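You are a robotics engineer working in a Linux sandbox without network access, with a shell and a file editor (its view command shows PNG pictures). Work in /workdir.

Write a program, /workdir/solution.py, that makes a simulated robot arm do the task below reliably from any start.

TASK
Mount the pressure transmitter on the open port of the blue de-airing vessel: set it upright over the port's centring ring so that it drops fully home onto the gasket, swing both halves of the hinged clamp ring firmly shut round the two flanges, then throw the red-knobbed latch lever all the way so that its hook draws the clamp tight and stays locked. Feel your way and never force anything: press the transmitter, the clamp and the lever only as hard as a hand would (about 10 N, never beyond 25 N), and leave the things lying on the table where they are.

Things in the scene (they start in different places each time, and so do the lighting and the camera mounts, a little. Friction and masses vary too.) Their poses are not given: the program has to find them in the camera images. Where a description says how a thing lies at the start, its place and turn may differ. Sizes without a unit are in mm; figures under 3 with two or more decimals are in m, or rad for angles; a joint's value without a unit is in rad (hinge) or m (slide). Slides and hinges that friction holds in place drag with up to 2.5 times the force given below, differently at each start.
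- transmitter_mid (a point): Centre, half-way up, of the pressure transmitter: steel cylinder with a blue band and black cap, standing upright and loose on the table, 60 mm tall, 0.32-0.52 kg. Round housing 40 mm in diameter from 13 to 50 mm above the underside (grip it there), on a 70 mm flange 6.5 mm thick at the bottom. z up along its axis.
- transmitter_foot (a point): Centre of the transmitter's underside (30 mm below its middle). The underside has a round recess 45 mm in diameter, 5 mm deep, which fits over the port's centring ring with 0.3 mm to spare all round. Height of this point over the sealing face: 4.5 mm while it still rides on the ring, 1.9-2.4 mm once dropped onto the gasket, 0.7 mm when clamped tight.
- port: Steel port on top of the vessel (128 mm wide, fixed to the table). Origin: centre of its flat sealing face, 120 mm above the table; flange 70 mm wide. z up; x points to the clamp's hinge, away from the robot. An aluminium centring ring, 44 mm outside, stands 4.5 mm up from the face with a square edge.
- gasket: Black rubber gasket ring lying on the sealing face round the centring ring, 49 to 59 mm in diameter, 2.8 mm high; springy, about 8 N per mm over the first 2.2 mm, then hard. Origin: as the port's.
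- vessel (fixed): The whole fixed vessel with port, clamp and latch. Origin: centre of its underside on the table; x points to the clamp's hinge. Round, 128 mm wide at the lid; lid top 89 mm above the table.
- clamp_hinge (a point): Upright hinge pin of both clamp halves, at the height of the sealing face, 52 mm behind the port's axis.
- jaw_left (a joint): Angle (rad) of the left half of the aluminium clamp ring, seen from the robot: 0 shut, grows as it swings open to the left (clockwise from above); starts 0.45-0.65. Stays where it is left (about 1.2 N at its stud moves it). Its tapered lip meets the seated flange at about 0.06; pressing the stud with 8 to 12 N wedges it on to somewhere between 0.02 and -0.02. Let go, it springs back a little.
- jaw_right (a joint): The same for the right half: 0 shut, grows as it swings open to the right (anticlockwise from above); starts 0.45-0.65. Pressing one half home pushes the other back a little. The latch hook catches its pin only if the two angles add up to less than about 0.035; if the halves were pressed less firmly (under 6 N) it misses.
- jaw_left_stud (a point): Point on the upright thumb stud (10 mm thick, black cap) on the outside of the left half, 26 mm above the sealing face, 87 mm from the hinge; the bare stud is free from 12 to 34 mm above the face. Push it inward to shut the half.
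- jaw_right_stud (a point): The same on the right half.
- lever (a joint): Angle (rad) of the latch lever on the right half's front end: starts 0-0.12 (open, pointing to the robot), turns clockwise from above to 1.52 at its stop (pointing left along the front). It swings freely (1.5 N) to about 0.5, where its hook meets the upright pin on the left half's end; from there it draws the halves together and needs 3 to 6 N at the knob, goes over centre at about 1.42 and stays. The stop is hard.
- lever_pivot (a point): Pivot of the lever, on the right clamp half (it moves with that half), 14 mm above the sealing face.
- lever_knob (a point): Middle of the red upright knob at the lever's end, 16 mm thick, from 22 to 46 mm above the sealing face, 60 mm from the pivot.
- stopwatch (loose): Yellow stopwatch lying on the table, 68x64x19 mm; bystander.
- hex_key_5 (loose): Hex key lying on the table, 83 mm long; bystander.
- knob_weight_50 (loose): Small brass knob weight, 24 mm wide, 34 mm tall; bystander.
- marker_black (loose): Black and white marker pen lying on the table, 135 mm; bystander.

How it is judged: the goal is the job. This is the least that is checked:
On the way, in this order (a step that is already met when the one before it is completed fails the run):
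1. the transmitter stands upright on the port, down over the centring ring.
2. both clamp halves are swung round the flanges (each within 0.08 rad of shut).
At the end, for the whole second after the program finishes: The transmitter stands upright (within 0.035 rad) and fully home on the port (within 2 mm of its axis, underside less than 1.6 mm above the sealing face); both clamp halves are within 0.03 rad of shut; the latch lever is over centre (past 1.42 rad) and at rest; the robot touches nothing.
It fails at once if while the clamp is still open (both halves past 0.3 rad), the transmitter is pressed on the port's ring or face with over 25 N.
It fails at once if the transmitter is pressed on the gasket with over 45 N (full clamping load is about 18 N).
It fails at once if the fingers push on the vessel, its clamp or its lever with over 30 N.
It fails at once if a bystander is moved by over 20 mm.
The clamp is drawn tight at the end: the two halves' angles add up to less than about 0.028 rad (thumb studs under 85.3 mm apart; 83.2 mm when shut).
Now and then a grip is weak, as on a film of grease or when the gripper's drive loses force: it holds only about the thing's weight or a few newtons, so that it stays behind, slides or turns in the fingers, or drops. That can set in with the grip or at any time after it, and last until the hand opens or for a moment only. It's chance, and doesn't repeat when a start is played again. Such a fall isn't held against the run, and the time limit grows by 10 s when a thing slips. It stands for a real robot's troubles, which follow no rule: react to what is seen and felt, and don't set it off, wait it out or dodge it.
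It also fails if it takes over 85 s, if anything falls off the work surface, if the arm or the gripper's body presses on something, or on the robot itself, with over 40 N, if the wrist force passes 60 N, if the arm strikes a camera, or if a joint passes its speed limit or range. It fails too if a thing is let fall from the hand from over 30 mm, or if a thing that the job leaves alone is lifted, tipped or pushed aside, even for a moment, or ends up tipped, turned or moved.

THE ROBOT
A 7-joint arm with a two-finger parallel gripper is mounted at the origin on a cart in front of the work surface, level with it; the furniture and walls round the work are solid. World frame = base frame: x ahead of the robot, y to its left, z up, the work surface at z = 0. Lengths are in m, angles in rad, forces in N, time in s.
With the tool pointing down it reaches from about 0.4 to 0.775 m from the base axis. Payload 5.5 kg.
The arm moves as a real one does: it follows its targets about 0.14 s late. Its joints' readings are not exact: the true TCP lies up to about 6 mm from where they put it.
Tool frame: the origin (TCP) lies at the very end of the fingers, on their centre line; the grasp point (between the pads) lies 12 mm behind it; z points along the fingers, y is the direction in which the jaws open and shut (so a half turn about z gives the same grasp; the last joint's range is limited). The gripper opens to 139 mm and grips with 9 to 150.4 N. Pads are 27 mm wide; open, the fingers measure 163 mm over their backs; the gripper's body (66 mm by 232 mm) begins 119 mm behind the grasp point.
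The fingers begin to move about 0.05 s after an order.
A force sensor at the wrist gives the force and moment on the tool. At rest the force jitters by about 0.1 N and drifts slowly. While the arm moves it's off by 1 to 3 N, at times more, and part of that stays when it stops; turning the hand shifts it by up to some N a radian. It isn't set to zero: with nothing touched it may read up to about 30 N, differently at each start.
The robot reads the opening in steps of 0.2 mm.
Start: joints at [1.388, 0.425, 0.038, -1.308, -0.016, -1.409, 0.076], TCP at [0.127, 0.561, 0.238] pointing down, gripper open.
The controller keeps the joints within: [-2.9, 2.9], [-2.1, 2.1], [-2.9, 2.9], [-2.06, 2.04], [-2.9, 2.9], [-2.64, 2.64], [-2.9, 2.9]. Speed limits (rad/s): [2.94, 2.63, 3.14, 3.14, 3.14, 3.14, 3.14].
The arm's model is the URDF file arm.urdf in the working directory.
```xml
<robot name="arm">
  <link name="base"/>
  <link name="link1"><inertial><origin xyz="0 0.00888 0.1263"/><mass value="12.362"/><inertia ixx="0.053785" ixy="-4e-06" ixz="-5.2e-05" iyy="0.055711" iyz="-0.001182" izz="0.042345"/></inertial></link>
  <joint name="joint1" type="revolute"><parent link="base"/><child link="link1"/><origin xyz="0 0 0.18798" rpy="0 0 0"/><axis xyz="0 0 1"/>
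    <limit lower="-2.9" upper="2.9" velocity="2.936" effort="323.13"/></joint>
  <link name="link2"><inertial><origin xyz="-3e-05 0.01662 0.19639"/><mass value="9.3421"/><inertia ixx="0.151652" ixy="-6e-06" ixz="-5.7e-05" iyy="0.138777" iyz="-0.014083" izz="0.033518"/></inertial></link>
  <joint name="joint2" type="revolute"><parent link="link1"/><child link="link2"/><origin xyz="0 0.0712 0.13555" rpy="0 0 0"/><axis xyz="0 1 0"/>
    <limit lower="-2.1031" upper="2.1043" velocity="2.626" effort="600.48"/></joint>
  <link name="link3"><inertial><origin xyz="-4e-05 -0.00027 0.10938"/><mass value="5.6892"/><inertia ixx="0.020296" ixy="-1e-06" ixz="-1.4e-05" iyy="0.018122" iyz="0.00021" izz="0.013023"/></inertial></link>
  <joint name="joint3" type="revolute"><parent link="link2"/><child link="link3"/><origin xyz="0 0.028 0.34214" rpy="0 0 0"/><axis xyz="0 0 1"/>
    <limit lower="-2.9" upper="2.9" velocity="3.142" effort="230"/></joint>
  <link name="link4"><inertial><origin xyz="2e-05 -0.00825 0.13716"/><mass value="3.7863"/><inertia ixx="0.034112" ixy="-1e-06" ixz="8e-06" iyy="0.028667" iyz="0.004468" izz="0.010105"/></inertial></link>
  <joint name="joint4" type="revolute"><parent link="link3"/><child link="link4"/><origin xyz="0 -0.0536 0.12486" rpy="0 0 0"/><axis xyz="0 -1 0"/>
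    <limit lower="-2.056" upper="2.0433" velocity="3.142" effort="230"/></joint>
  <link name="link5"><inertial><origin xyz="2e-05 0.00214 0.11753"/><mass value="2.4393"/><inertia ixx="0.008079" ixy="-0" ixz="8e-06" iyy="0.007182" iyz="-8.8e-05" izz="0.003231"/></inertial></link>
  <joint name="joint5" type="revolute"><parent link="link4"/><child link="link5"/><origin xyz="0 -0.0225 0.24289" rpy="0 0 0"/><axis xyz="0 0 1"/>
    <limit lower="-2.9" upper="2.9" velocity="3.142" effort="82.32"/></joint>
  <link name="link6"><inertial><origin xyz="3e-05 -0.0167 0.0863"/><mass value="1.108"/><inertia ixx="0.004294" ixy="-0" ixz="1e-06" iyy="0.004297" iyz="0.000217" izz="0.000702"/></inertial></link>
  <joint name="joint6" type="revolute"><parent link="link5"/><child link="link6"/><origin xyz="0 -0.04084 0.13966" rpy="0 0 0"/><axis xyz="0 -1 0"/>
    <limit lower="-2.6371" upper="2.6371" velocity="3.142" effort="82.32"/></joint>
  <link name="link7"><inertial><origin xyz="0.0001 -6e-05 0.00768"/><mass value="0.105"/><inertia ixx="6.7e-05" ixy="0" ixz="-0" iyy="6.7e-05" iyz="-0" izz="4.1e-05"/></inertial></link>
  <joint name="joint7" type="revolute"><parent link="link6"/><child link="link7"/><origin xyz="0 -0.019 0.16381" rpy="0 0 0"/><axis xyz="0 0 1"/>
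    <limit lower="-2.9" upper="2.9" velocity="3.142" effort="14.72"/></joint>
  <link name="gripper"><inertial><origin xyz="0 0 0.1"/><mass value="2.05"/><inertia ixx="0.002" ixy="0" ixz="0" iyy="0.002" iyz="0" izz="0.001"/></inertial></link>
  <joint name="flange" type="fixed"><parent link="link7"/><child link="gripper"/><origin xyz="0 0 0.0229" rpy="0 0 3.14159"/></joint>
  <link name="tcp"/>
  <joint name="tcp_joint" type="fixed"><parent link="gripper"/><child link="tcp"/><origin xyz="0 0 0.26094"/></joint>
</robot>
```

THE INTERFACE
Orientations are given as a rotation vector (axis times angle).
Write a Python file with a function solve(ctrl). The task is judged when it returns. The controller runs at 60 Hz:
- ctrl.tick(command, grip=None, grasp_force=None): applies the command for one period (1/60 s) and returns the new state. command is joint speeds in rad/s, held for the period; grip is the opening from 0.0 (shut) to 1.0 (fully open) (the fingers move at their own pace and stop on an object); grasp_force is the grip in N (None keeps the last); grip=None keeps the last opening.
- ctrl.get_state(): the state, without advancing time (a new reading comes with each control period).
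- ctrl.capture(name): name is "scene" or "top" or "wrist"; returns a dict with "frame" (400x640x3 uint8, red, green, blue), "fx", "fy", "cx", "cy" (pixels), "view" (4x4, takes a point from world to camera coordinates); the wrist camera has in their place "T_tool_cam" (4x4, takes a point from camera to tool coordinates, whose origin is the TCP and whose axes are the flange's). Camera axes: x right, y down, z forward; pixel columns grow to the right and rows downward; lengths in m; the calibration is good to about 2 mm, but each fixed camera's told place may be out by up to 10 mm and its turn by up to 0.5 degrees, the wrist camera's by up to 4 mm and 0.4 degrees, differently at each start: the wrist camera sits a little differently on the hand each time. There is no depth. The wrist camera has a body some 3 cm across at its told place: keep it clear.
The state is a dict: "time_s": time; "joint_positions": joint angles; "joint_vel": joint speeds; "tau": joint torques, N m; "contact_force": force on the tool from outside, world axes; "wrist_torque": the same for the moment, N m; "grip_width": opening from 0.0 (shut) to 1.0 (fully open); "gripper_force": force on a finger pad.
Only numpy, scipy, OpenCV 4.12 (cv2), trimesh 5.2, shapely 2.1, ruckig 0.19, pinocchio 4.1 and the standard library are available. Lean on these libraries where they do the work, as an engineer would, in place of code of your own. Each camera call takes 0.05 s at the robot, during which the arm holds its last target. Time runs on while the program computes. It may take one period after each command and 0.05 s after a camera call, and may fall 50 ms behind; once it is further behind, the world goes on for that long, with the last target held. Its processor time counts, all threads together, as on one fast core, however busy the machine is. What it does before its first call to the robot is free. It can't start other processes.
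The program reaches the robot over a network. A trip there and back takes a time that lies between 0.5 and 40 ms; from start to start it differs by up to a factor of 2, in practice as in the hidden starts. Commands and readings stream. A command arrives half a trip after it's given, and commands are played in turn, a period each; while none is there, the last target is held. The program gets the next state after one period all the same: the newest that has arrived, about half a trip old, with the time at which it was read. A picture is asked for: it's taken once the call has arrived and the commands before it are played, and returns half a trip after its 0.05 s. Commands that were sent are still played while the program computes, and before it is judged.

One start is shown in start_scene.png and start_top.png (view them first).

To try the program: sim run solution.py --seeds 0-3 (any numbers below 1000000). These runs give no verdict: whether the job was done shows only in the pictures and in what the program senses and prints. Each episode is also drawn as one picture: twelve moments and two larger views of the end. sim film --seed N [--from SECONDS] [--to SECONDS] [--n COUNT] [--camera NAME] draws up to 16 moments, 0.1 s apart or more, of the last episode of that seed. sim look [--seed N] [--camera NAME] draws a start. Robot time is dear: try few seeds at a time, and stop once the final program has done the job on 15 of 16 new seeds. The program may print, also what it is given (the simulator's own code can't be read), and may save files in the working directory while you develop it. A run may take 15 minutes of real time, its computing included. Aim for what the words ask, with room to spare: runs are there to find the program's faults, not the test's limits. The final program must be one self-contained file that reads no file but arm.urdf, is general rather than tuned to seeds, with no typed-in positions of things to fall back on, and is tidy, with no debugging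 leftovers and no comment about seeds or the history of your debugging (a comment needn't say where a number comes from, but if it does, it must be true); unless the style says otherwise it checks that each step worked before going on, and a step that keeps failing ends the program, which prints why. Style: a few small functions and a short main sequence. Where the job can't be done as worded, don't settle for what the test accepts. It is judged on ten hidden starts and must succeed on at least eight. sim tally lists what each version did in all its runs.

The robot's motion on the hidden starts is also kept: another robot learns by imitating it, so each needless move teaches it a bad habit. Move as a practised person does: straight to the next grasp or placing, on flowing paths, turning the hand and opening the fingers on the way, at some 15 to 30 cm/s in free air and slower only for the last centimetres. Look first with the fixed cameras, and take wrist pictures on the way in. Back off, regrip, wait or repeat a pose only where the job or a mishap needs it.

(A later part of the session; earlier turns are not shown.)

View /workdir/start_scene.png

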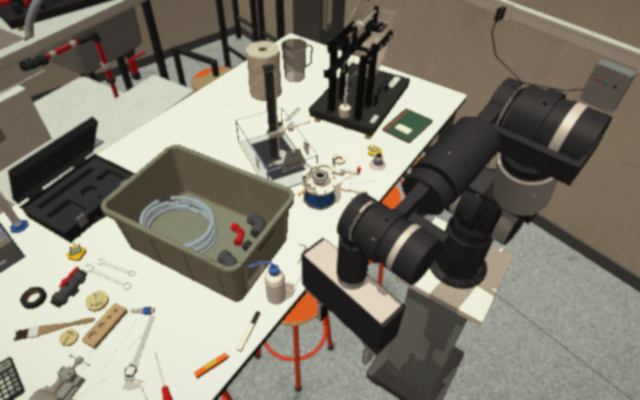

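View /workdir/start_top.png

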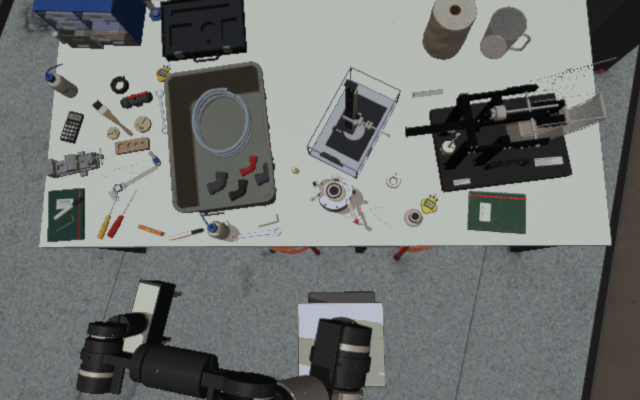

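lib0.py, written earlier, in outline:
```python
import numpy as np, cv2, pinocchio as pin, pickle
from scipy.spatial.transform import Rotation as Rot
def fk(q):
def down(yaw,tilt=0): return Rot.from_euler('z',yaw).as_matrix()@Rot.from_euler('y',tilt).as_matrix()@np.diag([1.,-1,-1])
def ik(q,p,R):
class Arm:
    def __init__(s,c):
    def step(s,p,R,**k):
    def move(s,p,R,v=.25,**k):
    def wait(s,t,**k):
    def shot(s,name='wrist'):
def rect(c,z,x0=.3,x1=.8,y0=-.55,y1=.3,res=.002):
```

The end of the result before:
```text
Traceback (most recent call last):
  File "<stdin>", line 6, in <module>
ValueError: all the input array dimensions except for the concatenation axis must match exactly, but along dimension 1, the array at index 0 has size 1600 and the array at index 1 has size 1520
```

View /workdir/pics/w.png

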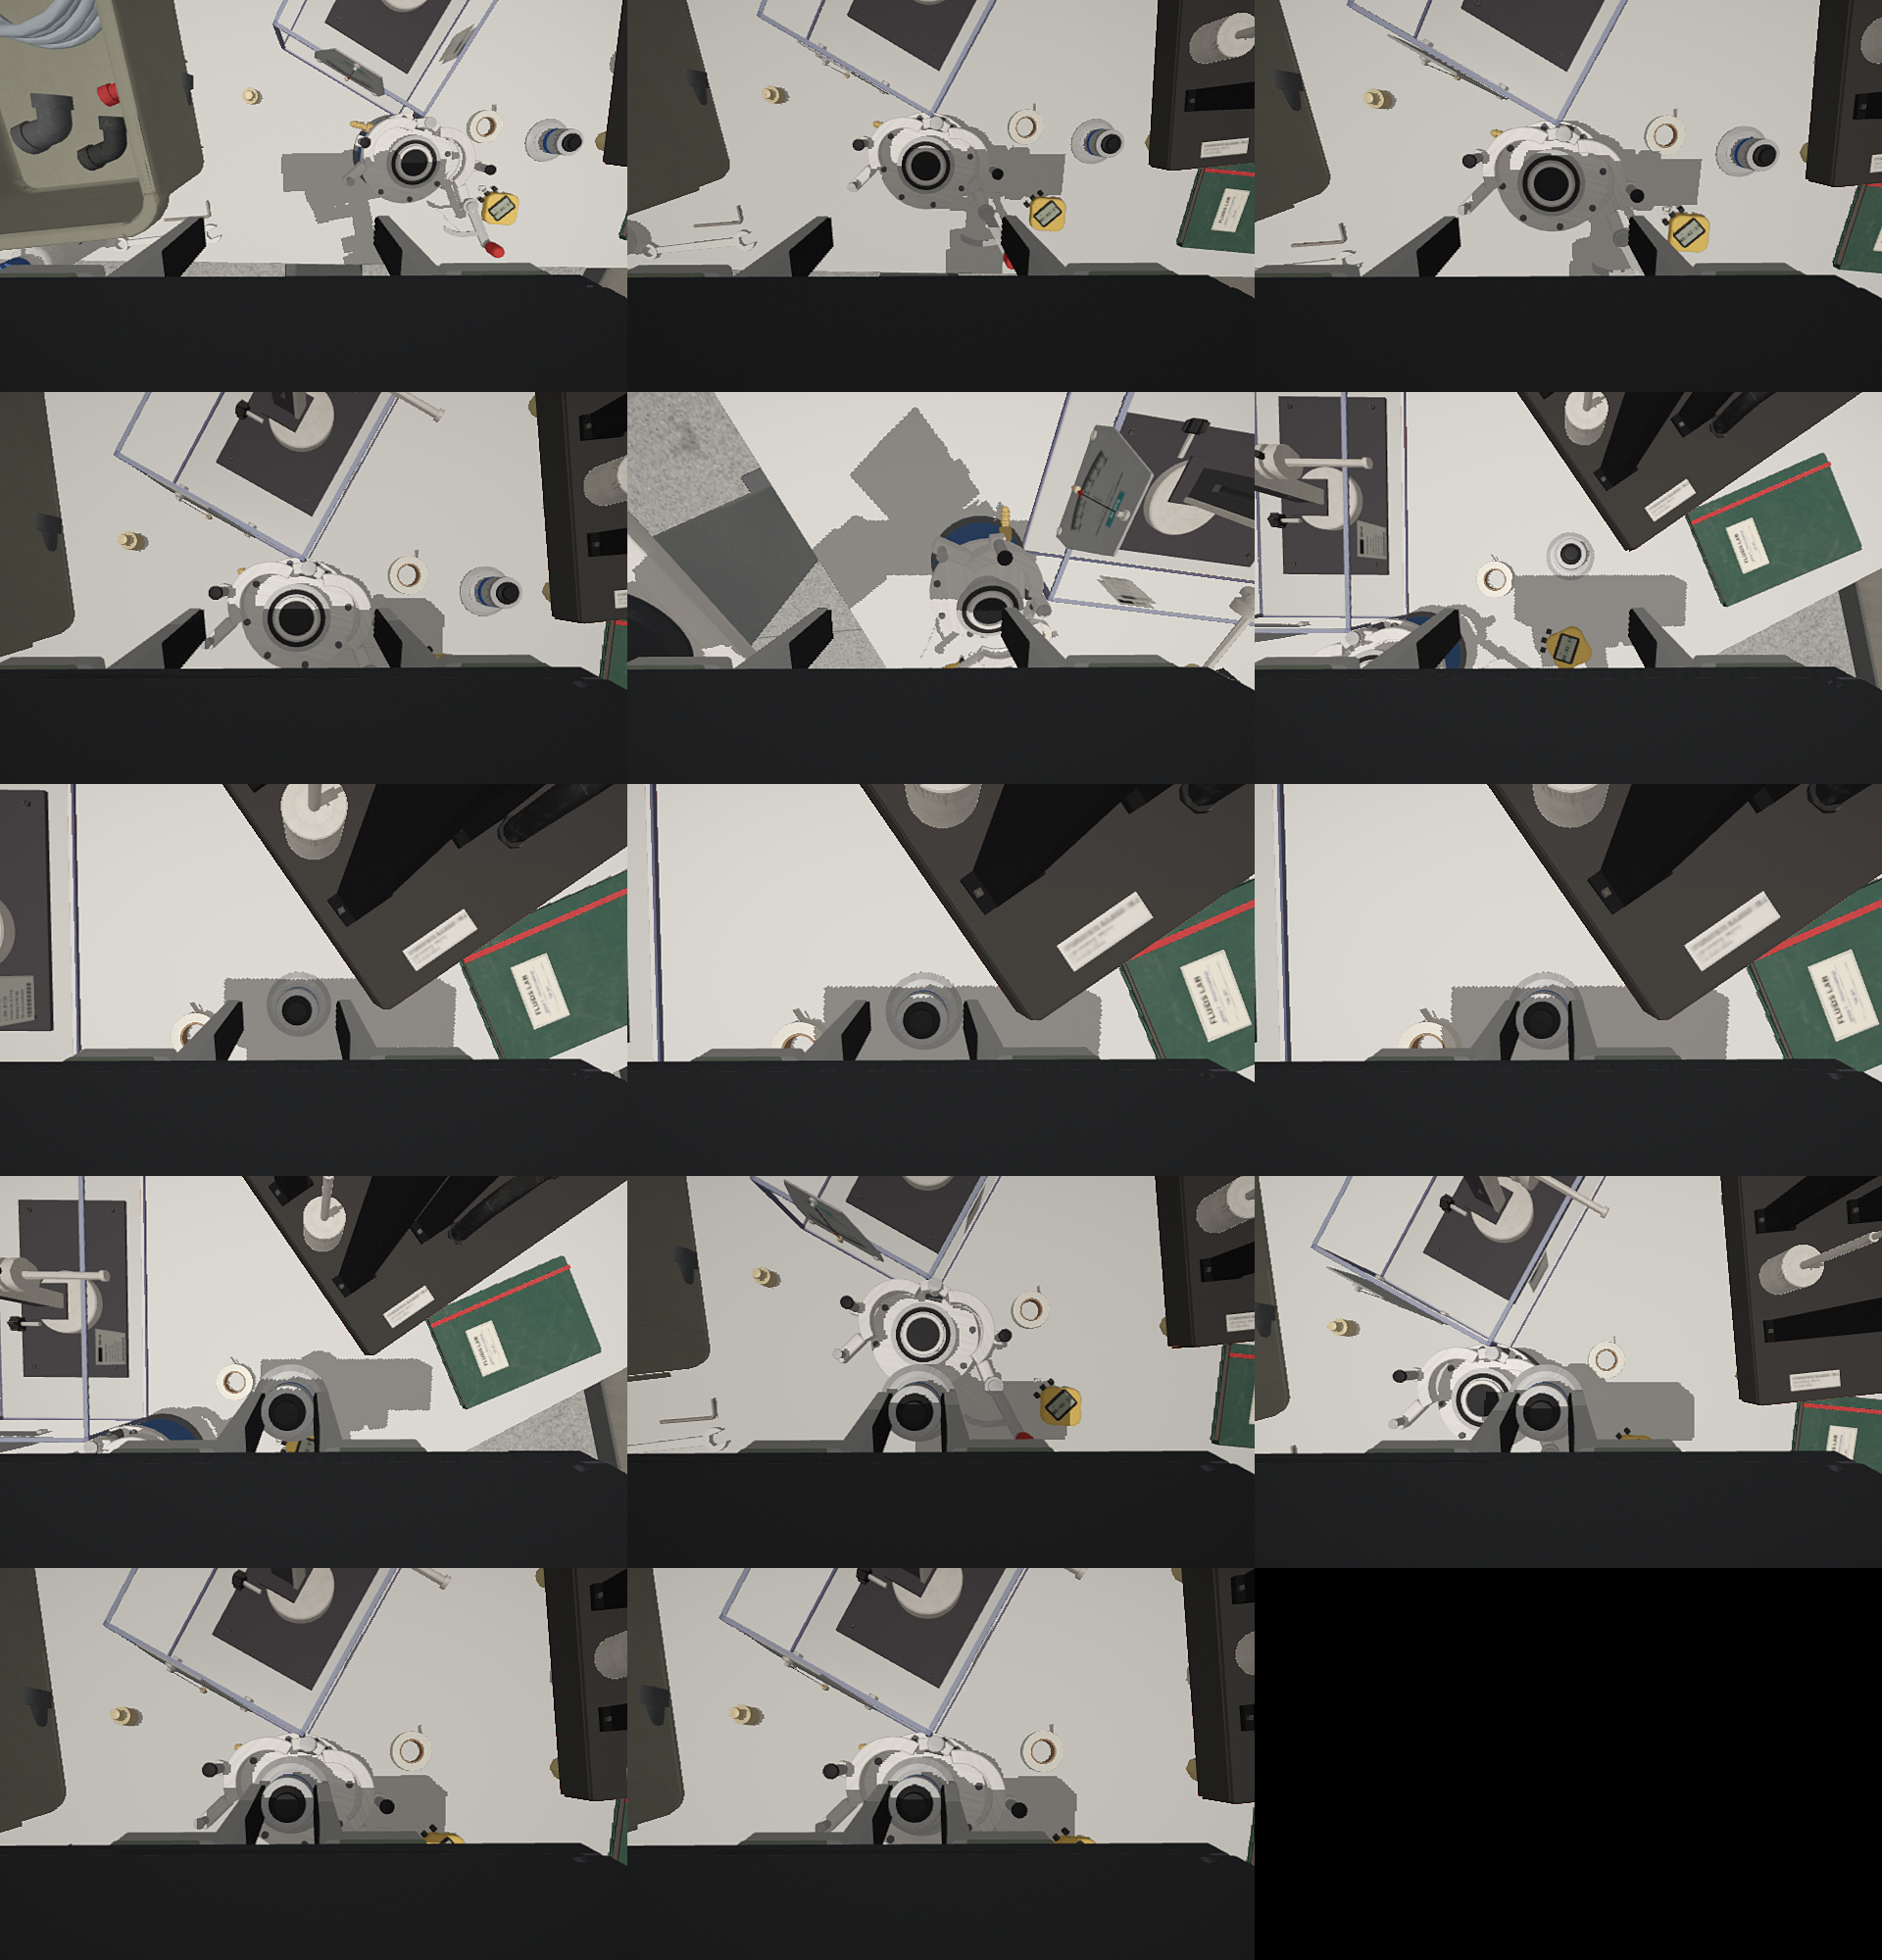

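```bash
cd /workdir; python - <<'E'
from lib0 import *
np.set_printoptions(precision=3,suppress=True,linewidth=200)
s,l=pickle.load(open('d/p1.pkl','rb'))
def cr(i,x,y,w=200,h=150,k=4): return cv2.resize(s[i]['frame'][y:y+h,x:x+w],None,fx=k,fy=k,interpolation=cv2.INTER_CUBIC)
ims=[cr(2,335,110,200,150),cr(12,205,90),cr(12,240,180,100,75,8),cr(4,460,120,100,75,8),cr(6,270,130),cr(9,250,180,100,75,8)]
cv2.imwrite('pics/w.png',np.vstack([np.hstack(ims[i:i+2]) for i in range(0,6,2)])[...,::-1])
for k,(st,q) in enumerate(l):
    if k%30==0 or (k>len(l)-130 and k%3==0): print('%.2f'%st['time_s'],(fk(q)[:3,3]*1e3).round(1),((fk(st['joint_positions'])[:3,3]-fk(q)[:3,3])*1e3).round(2),(st['contact_force']-l[0][0]['contact_force']).round(2),st['wrist_torque']-l[0][0]['wrist_torque'],'%.1f %.1f'%(st['grip_width']*139,st['gripper_force']))
E
```

View /workdir/pics/w.png

```text
0.21 [126.9 560.7 238.1] [-0.    0.02  0.01] [0. 0. 0.] [0. 0. 0.] 139.0 0.0
0.71 [135.4 550.8 239. ] [-5.43  6.08 -0.66] [-1.08  0.28 -0.08] [ 0.038  0.03  -0.002] 139.0 0.0
1.21 [178.1 500.6 243.4] [-16.44  19.61  -1.31] [ 0.82  1.47 -0.57] [0.011 0.037 0.005] 139.0 0.0
1.71 [258.  406.6 251.6] [-26.38  31.73  -1.88] [ 1.56  0.44 -0.46] [-0.077  0.051  0.005] 139.0 0.0
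2.21 [357.4 289.7 261.8] [-29.08  36.67  -1.79] [-0.09 -1.23 -0.01] [-0.185  0.092  0.033] 139.0 0.0
2.71 [449.5 181.4 271.3] [-24.99  29.72  -0.85] [ 2.71 -1.38 -1.32] [-0.29   0.119  0.066] 139.0 0.0
3.21 [510.7 109.4 277.6] [-14.38  16.02  -0.15] [ 2.85 -4.15  0.  ] [-0.336  0.168  0.098] 139.0 0.0
3.71 [532.9  83.3 279.9] [-3.43  4.1  -0.1 ] [ 3.17 -4.09 -0.14] [-0.329  0.197  0.113] 139.0 0.0
4.21 [534.  82. 280.] [-0.02  0.26  0.55] [ 2.84 -3.18 -0.1 ] [-0.289  0.23   0.124] 139.0 0.0
4.78 [534.   39.  271.4] [-0.06 31.11  5.39] [ 2.53 -1.96  0.2 ] [-0.055  0.211  0.106] 139.0 0.0
5.28 [534.  -67.5 250.1] [-0.43 12.72  4.5 ] [ 2.99 -6.43 -0.75] [-0.524  0.241  0.124] 139.0 0.0
5.84 [534.  -68.  249.8] [0.03 0.19 0.68] [ 3.21 -3.6  -0.2 ] [-0.306  0.231  0.115] 139.0 0.0
6.34 [544. -68. 190.] [-2.09  0.1   7.24] [ 2.87 -3.71 -2.07] [-0.296  0.19   0.115] 139.0 0.0
6.91 [547.7 -68.  188.8] [-3.16  0.14  1.53] [ 2.44 -3.2   0.78] [-0.305  0.262  0.118] 139.0 0.0
7.41 [574. -68. 180.] [-1.1   1.23  3.45] [ 2.44 -3.2   1.25] [-0.31   0.91   0.217] 139.0 0.0
7.97 [573.1 -67.3 180. ] [ 0.99 -0.83 -0.01] [ 3.21 -3.3   0.59] [-0.308  0.9    0.211] 139.0 0.0
8.47 [556.7 -53.6 180. ] [ 6.79 -7.31  0.51] [ 2.42 -3.53  0.71] [-0.261  0.596  0.143] 139.0 0.0
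8.97 [528.7 -30.3 180. ] [ 8.21 -7.81 -0.38] [ 2.07 -2.25  0.67] [ 0.243 -0.087  0.058] 139.0 0.0
9.47 [514.5 -18.4 180. ] [ 2.78 -1.64 -0.16] [ 0.76 -0.61 -0.97] [ 0.804 -0.338  0.032] 139.0 0.0
9.97 [514. -18. 180.] [ 0.28 -0.55  0.57] [ 0.24 -0.77 -0.94] [ 0.834 -0.355  0.033] 139.0 0.0
10.53 [514.9 -25.9 180.6] [-1.28  5.74 -0.73] [ 0.3  -0.05 -1.03] [ 0.889 -0.329  0.018] 139.0 0.0
11.03 [521.  -77.9 184.6] [-2.24 20.6  -1.36] [ 1.7  -0.86 -0.69] [ 0.674 -0.3    0.034] 139.0 0.0
11.53 [ 531.1 -165.3  191.4] [-3.16 27.31 -1.72] [ 2.52 -2.75 -1.  ] [0.207 0.036 0.101] 139.0 0.0
12.03 [ 540.2 -242.9  197.4] [-2.87 18.92 -0.92] [ 2.64 -5.31 -0.53] [-0.044  0.609  0.213] 139.0 0.0
12.53 [ 543.9 -274.7  199.9] [-1.25  3.8   0.19] [ 2.53 -4.34  1.03] [-0.034  0.933  0.298] 139.0 0.0
13.03 [ 544. -276.  200.] [0.2  0.23 0.38] [ 2.9  -5.25  0.8 ] [0.017 0.961 0.314] 139.0 0.0
13.67 [ 565.3 -297.3  149. ] [-11.75  12.93  36.81] [ 2.34 -4.53  3.37] [0.08  0.982 0.338] 77.9 0.0
14.17 [ 594. -326.   80.] [-5.39  1.48 -0.72] [ 2.86 -5.6  -0.95] [-0.042  0.949  0.295] 76.4 0.0
14.73 [ 594.  -326.    71.2] [ 0.76 -0.68 10.66] [ 1.9  -5.49  1.13] [0.033 1.042 0.314] 76.4 0.0
15.23 [ 594. -326.   26.] [-1.17  0.33 -0.65] [ 2.65 -5.36 -0.59] [0.028 1.    0.312] 76.4 0.0
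15.80 [ 594. -326.   26.] [ 0.43 -0.1   0.78] [ 2.75 -5.18  0.11] [0.046 0.97  0.319] 39.6 40.1
16.30 [ 594. -326.   26.] [ 0.43 -0.11  0.78] [ 2.49 -5.6   1.18] [-0.056  0.965  0.305] 39.4 40.0
16.87 [ 591.4 -323.4   41.3] [  2.25  -2.14 -14.14] [ 3.38 -6.28 -3.66] [0.004 1.091 0.3  ] 39.4 40.0
17.37 [ 568.8 -300.8  172.3] [  7.22  -6.5  -38.98] [ 2.74 -5.67 -2.72] [0.083 1.124 0.308] 39.4 40.0
17.87 [ 564. -296.  200.] [-0.01  0.08  0.09] [ 2.45 -4.93 -2.44] [0.097 1.164 0.316] 39.4 40.0
18.43 [ 560.4 -282.4  200. ] [  2.4  -11.67  -0.82] [ 2.35 -6.39 -2.07] [-0.052  1.098  0.283] 39.4 40.0
18.93 [ 527.4 -156.8  200. ] [ 11.42 -46.26   0.78] [ 3.55 -3.99 -3.63] [-0.126  1.125  0.269] 39.4 40.0
19.43 [504.3 -69.2 200. ] [  3.44 -11.64   2.05] [ 2.24 -1.83 -2.4 ] [-0.085  1.157  0.269] 39.4 40.0
19.93 [504. -68. 200.] [-0.04 -0.96 -0.04] [ 3.09 -3.34 -2.18] [-0.303  1.078  0.215] 39.4 40.0
20.50 [ 570.2 -139.   200. ] [-22.61  27.46   3.08] [ 2.54 -4.45 -2.2 ] [-0.385  0.989  0.205] 39.4 40.0
21.00 [ 574. -143.  200.] [0.19 0.2  1.63] [ 2.71 -3.52 -2.17] [-0.322  1.089  0.221] 39.4 40.0
21.57 [574. -68. 165.] [ -0.3  -17.14   8.06] [ 3.07 -0.11 -4.23] [-0.028  1.125  0.273] 39.4 40.0
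22.18 [574. -68. 165.] [ 0.21 -0.54  0.64] [ 2.91 -3.35 -2.26] [-0.312  1.091  0.222] 39.4 40.0
22.68 [574.  -68.  163.9] [ 0.11 -0.64  1.12] [ 2.95 -3.75 -2.46] [-0.326  1.09   0.218] 39.4 40.0
23.18 [574.  -68.  161.9] [ 0.12 -0.16  0.98] [ 2.83 -3.45 -2.43] [-0.317  1.08   0.212] 39.4 40.0
23.68 [574.  -68.  159.9] [ 0.14 -0.19  0.99] [ 2.58 -3.7  -2.22] [-0.328  1.095  0.218] 39.4 40.0
24.18 [574.  -68.  157.9] [ 0.1  -0.36  0.99] [ 3.16 -3.57 -2.49] [-0.328  1.081  0.213] 39.4 40.0
24.68 [574.  -68.  155.9] [ 0.1  -0.18  0.98] [ 2.94 -3.36 -2.12] [-0.312  1.089  0.221] 39.4 40.0
25.18 [574.  -68.  153.9] [ 0.1  -0.17  0.97] [ 2.86 -3.57 -2.43] [-0.319  1.09   0.227] 39.4 40.0
25.62 [574.  -68.  152.1] [ 0.12 -0.12  0.98] [ 2.95 -3.64 -2.16] [-0.315  1.083  0.222] 39.4 40.0
25.68 [574.  -68.  151.9] [ 0.1  -0.1   0.97] [ 2.94 -3.45 -2.14] [-0.308  1.086  0.218] 39.4 40.0
25.73 [574.  -68.  151.7] [ 0.11 -0.1   0.97] [ 2.77 -3.51 -1.93] [-0.311  1.086  0.219] 39.4 40.0
25.77 [574.  -68.  151.5] [ 0.11 -0.08  0.96] [ 2.93 -3.35 -1.87] [-0.304  1.084  0.219] 39.4 40.0
25.82 [574.  -68.  151.3] [ 0.12 -0.09  0.97] [ 2.86 -3.57 -2.04] [-0.317  1.083  0.218] 39.4 40.0
25.88 [574.  -68.  151.1] [ 0.13 -0.08  0.98] [ 2.86 -3.55 -1.87] [-0.325  1.087  0.215] 39.4 40.0
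25.93 [574.  -68.  150.9] [ 0.12 -0.05  0.97] [ 2.96 -3.52 -1.99] [-0.313  1.081  0.219] 39.4 40.0
25.98 [574.  -68.  150.7] [ 0.1  -0.04  0.94] [ 2.8  -3.55 -1.86] [-0.312  1.083  0.215] 39.4 40.0
26.02 [574.  -68.  150.5] [ 0.13 -0.03  0.97] [ 2.89 -3.48 -1.8 ] [-0.311  1.08   0.213] 39.4 40.0
26.07 [574.  -68.  150.3] [ 0.12 -0.04  0.96] [ 3.07 -3.56 -1.74] [-0.312  1.081  0.218] 39.4 40.0
26.12 [574.  -68.  150.1] [ 0.13 -0.04  0.96] [ 3.23 -3.62 -1.8 ] [-0.317  1.082  0.221] 39.4 40.0
26.18 [574.  -68.  149.9] [ 0.23 -0.06  1.04] [ 2.96 -3.    0.5 ] [-0.196  1.     0.24 ] 39.4 40.0
26.23 [574.  -68.  149.7] [ 0.34 -0.05  1.15] [ 2.5  -2.67  2.3 ] [-0.092  1.034  0.248] 39.4 40.0
26.27 [574.  -68.  149.7] [ 0.46 -0.05  1.07] [ 2.22 -2.71  3.79] [-0.121  1.027  0.244] 39.4 40.0
26.32 [574.  -68.  149.7] [ 0.56 -0.04  1.01] [ 2.13 -2.39  5.42] [-0.047  0.999  0.261] 39.4 40.0
26.38 [574.  -68.  149.7] [ 0.62 -0.05  0.96] [ 2.17 -2.24  6.74] [0.    0.975 0.266] 39.4 40.0
26.43 [574.  -68.  149.7] [ 0.66 -0.06  0.94] [ 1.92 -2.13  7.12] [0.018 0.986 0.27 ] 39.4 40.0
26.48 [574.  -68.  149.7] [ 0.67 -0.06  0.93] [ 1.76 -2.1   7.41] [0.03  0.998 0.279] 39.4 40.0
26.52 [574.  -68.  149.7] [ 0.66 -0.07  0.93] [ 1.76 -1.94  7.45] [0.034 1.001 0.274] 39.4 40.0
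26.57 [574.  -68.  149.7] [ 0.68 -0.05  0.93] [ 1.8  -2.03  7.52] [0.03  1.008 0.272] 39.4 40.0
26.62 [574.  -68.  149.7] [ 0.69 -0.05  0.94] [ 1.83 -2.15  7.56] [0.037 1.008 0.264] 39.4 40.0
26.68 [574.  -68.  149.7] [ 0.68 -0.05  0.92] [ 1.76 -2.02  7.49] [0.032 1.006 0.277] 39.4 40.0
26.73 [574.  -68.  149.7] [ 0.67 -0.06  0.92] [ 1.78 -2.01  7.54] [0.029 1.012 0.273] 39.4 40.0
26.77 [574.  -68.  149.7] [ 0.67 -0.05  0.93] [ 1.71 -1.96  7.45] [0.033 1.005 0.271] 39.4 40.0
26.82 [574.  -68.  149.7] [ 0.69 -0.06  0.92] [ 1.71 -2.07  7.52] [0.031 0.999 0.277] 39.4 40.0
26.88 [574.  -68.  149.7] [ 0.69 -0.04  0.93] [ 1.74 -2.04  7.55] [0.031 1.01  0.278] 39.4 40.0
26.93 [574.  -68.  149.7] [ 0.67 -0.05  0.92] [ 1.64 -1.97  7.51] [0.032 1.009 0.27 ] 39.4 40.0
26.98 [574.  -68.  149.7] [ 0.66 -0.05  0.93] [ 1.68 -2.01  7.5 ] [0.038 1.011 0.278] 39.4 40.0
27.02 [574.  -68.  149.7] [ 0.68 -0.05  0.93] [ 1.66 -2.11  7.51] [0.025 1.011 0.272] 39.4 40.0
27.07 [574.  -68.  149.7] [ 0.67 -0.05  0.92] [ 1.65 -2.03  7.47] [0.029 1.005 0.276] 39.4 40.0
27.12 [574.  -68.  149.7] [ 0.68 -0.07  0.93] [ 1.68 -2.08  7.48] [0.03  1.007 0.268] 39.4 40.0
27.18 [574.  -68.  149.7] [ 0.67 -0.02  0.92] [ 1.73 -2.03  7.51] [0.038 1.007 0.274] 39.4 40.0
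27.23 [574.  -68.  149.7] [ 0.67 -0.06  0.92] [ 1.64 -1.98  7.51] [0.038 1.011 0.268] 39.4 40.0
27.34 [574.  -68.  149.8] [ 0.67 -0.03  0.84] [ 1.77 -2.03  7.59] [0.031 1.007 0.273] 39.4 40.0
27.39 [574.  -68.  150.2] [ 0.69 -0.04  0.36] [ 1.7  -1.98  7.44] [0.034 1.009 0.268] 39.4 40.0
27.44 [574.  -68.  151.3] [ 0.68 -0.05 -0.71] [ 1.64 -1.96  7.52] [0.037 1.    0.275] 39.4 40.0
27.49 [574.  -68.  152.8] [ 0.67 -0.05 -2.25] [ 1.83 -1.97  7.54] [0.037 1.012 0.271] 39.4 40.0
27.54 [574.  -68.  154.7] [ 0.61 -0.04 -4.05] [ 2.75 -2.41  6.01] [-0.071  0.843  0.263] 39.4 40.0
27.59 [574.  -68.  156.5] [ 0.24 -0.01 -5.62] [ 3.93 -3.65 -0.41] [-0.464  0.705  0.223] 39.4 40.0
27.64 [574. -68. 158.] [-0.6   0.09 -6.57] [ 2.24 -3.45 -2.92] [-0.33   1.156  0.214] 39.4 40.0
27.69 [574.  -68.  159.1] [-1.01  0.17 -6.31] [ 2.47 -3.61 -3.47] [-0.32   1.16   0.215] 39.4 40.0
27.74 [574.  -68.  159.6] [-0.76  0.18 -4.89] [ 2.68 -3.66 -2.6 ] [-0.325  1.101  0.22 ] 39.4 40.0
27.79 [574.  -68.  159.7] [-0.34  0.18 -3.  ] [ 2.9  -3.23 -1.96] [-0.325  1.077  0.22 ] 39.4 40.0
```

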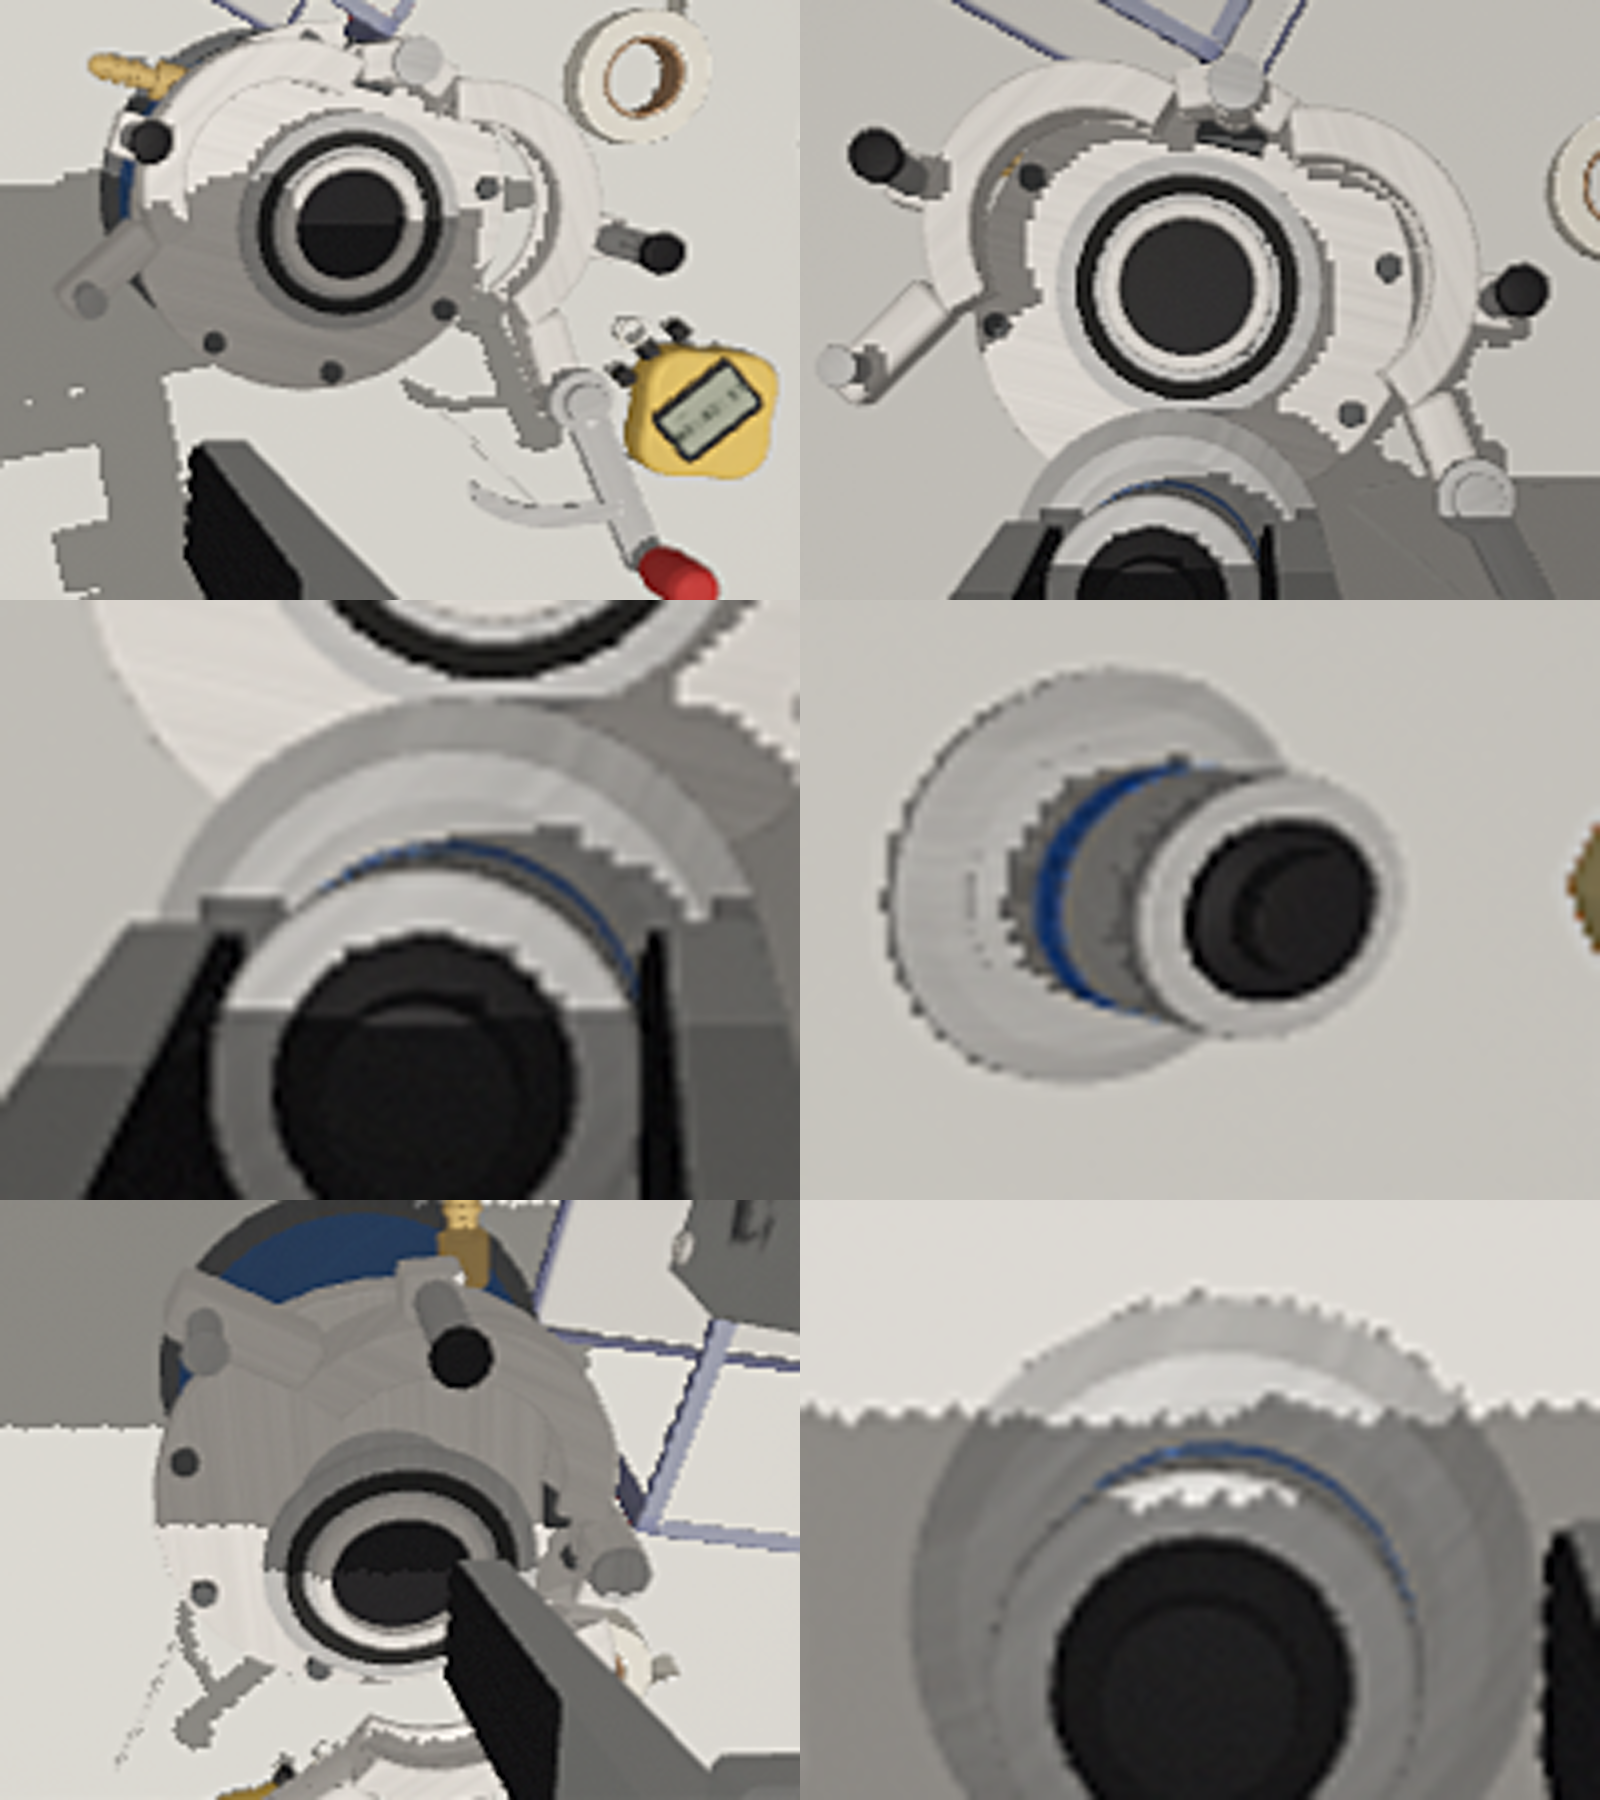

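```bash
cd /workdir; cat > ba.py <<'E'
from lib0 import *
from scipy.optimize import least_squares
from scipy.ndimage import map_coordinates
np.set_printoptions(precision=2,suppress=True,linewidth=200)
s,l=pickle.load(open('d/p1.pkl','rb'))
def cam(c,x):
    E=np.eye(4);E[:3,:3]=pin.exp3(x[3:6]);E[:3,3]=x[:3];return c['T']@c['T_tool_cam']@E
def proj(c,T,P):
    Q=(P-T[:3,3])@T[:3,:3];return Q[...,:2]/Q[...,2:]*c['fx']+[c['cx'],c['cy']]
A=np.linspace(0,2*np.pi,72,endpoint=False);U=np.c_[np.cos(A),np.sin(A),0*A]
def circ(T,C,r,zf,zb):
    face=((T[:3,3]-C-r*U)*U).sum(1)>0
    return C+r*U+np.outer(np.where(face,zf,zb),[0,0,1])
def edges(c,T,P,sg,w):
    g=c['frame'].astype('f4').mean(2);uv=proj(c,T,P);n=proj(c,T,P+1e-3*sg*U)-uv;n/=np.linalg.norm(n,axis=1)[:,None]
    t=np.arange(-w,w+.01,.25);S=uv[:,None]+t[None,:,None]*n[:,None];I=map_coordinates(g,[S[...,1],S[...,0]],order=1)
    G=np.maximum(np.diff(np.log(I+20),axis=1),0);G=np.maximum(np.diff(I,axis=1),0);tm=(t[1:]+t[:-1])/2
    k=cv2.GaussianBlur(G,(9,1),2).argmax(1);W=G*(abs(tm-tm[k][:,None])<1.3);o=(W*tm).sum(1)/(W.sum(1)+1e-6)
    return uv+o[:,None]*n,n,W.sum(1)>25
names='cam(6) port(3) rgi rb zb zgi cap(2) capz rcap hcap sL(2) sR(2) sz rs hs rgo zgo'
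x=np.r_[np.zeros(6),.574,-.068,.12,.0245,.018,.0045,.0028,.594,-.326,.05,.014,.004,.598,.008,.576,-.149,.036,.0065,.004,.0295,.0028]
def feats(x,i,T):
    P=x[6:9];f={}
    if i in(2,3,4,5,12,6):
        f['go']=(circ(T,P,x[25],0,x[26]),1);f['gi']=(circ(T,P,x[9],x[12],0),-1);f['b']=(circ(T,P,x[10],x[11],x[11]),1)
    if i in(7,8,9,2,3,4,5): f['cap']=(circ(T,x[13:16],x[16],0,x[17]),1)
    if i in(3,4,5,12,6,14,15,13): f['sL']=(circ(T,np.r_[x[18:20],P[2]+x[22]],x[23],0,x[24]),1)
    if i in(2,3,4,12,14,15): f['sR']=(circ(T,np.r_[x[20:22],P[2]+x[22]],x[23],0,x[24]),1)
    return f
x0=x.copy();sig=np.r_[[.003]*3,[.005]*3,[.02]*(len(x)-6)];sig[[25,26,12,9]]=.001
for w in (7,6,5,4,3,2,2):
    ob=[]
    for i in range(2,16):
        T=cam(s[i],x)
        for k,(P,sg) in feats(x,i,T).items(): ob.append((i,k,*edges(s[i],T,P,sg,w if k not in('gi','b') else min(w,3))))
    def res(x,split=False):
        r=[];Ts={i:cam(s[i],x) for i in range(2,16)};Fs={i:feats(x,i,Ts[i]) for i in Ts}
        for i,k,e,n,ok in ob:r.append(((proj(s[i],Ts[i],Fs[i][k][0])-e)*n).sum(1)[ok])
        return r if split else np.r_[np.concatenate(r),(x-x0)/sig*.5]
    x=least_squares(res,x,loss='soft_l1',f_scale=.3,x_scale=1e-3,max_nfev=15).x
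print(names);print(x*1e3)
for (i,k,e,n,ok),r in zip(ob,res(x,True)):
    a=np.linalg.lstsq(np.c_[n,np.ones(len(n))][ok],r,rcond=None)[0];print(i,k,ok.sum(),'%.2f'%r.std(),a)
pickle.dump(x,open('d/ba.pkl','wb'))
def tri(obs):
    f=lambda P:np.concatenate([proj(s[i],cam(s[i],x),P)-np.array(u)+.5 for i,u in obs])
    r=least_squares(f,x[6:9]);return (r.x-x[6:9])*1e3,r.fun
print('hinge',tri([(2,(335+418/4,110+60/4)),(12,(205+438/4,90+80/4)),(6,(270+620/4,130+372/4))]))
print('pivot',tri([(2,(335+588/4,110+402/4)),(12,(205+678/4,90+495/4))]))
print('pin',tri([(2,(335+88/4,110+300/4)),(12,(205+38/4,90+366/4)),(6,(270+205/4,130+150/4))]))
print('studs',(x[18:20]-x[6:8])*1e3,(x[20:22]-x[6:8])*1e3)
E
python ba.py
```

```text
cam(6) port(3) rgi rb zb zgi cap(2) capz rcap hcap sL(2) sR(2) sz rs hs rgo zgo
[  -2.55   -3.69    1.67   -3.02    1.72    1.41  570.81  -70.84  120.46   24.63   17.69    2.55    1.83  592.35 -330.75   51.18   13.79    2.33  598.57    0.6   566.45 -151.32    9.41    5.52
   29.83   29.35    2.01]
2 go 72 0.10 [0.04 0.02 0.07]
2 gi 72 0.18 [ 0.13  0.09 -0.05]
2 b 72 0.21 [0.06 0.08 0.18]
2 cap 72 0.28 [ 0.18 -0.11  0.  ]
2 sR 72 0.34 [0.24 0.24 0.08]
3 go 72 0.16 [-0.15 -0.05  0.04]
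3 gi 72 0.17 [-0.15 -0.   -0.04]
3 b 72 0.12 [-0.11  0.05 -0.01]
3 cap 72 0.12 [-0.02 -0.08  0.07]
3 sL 72 0.41 [-0.2  -0.12  0.12]
3 sR 72 0.34 [-0.09 -0.11  0.06]
4 go 72 0.16 [-0.11  0.03 -0.02]
4 gi 72 0.12 [-0.1  -0.02 -0.05]
4 b 72 0.14 [-0.09  0.09  0.02]
4 cap 72 0.14 [-0.14  0.02  0.04]
4 sL 72 0.45 [-0.15 -0.04  0.08]
4 sR 72 0.35 [-0.06 -0.1  -0.02]
5 go 72 0.13 [ 0.06 -0.1  -0.02]
5 gi 72 0.12 [ 0.03 -0.07  0.02]
5 b 72 0.12 [ 0.02  0.03 -0.09]
5 cap 72 0.13 [ 0.  0. -0.]
5 sL 72 0.37 [ 0.06 -0.06  0.04]
6 go 62 0.23 [-0.05  0.05 -0.06]
6 gi 60 0.31 [-0.03 -0.29  0.18]
6 b 66 0.54 [0.13 0.19 0.49]
6 sL 72 0.45 [-0.21  0.17 -0.17]
7 cap 72 0.24 [-0.29 -0.    0.04]
8 cap 72 0.10 [ 0.02  0.05 -0.01]
9 cap 72 0.16 [ 0.17  0.01 -0.07]
12 go 72 0.20 [ 0.21 -0.03 -0.02]
12 gi 72 0.20 [0.16 0.02 0.03]
12 b 72 0.22 [ 0.27  0.11 -0.28]
12 sL 72 0.57 [-0.02  0.37 -0.08]
12 sR 72 0.53 [-0.06  0.5   0.11]
13 sL 72 0.38 [-0.24 -0.13  0.1 ]
14 sL 72 0.42 [ 0.08 -0.05  0.01]
14 sR 72 0.40 [-0.12 -0.16 -0.  ]
15 sL 72 0.52 [ 0.36 -0.07  0.03]
15 sR 72 0.37 [ 0.08 -0.08  0.03]
hinge (array([ 51.29, -13.31,  10.27]), array([-0.24, -0.21, -0.  ,  0.58,  0.45,  0.14]))
pivot (array([-53.58, -72.83,  20.68]), array([ 0.07, -0.12, -0.05,  0.1 ]))
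pin (array([-20.89,  85.74,  22.51]), array([ 0.21,  0.37, -0.07,  0.09,  0.26, -0.21]))
studs [27.76 71.44] [ -4.37 -80.48]
```

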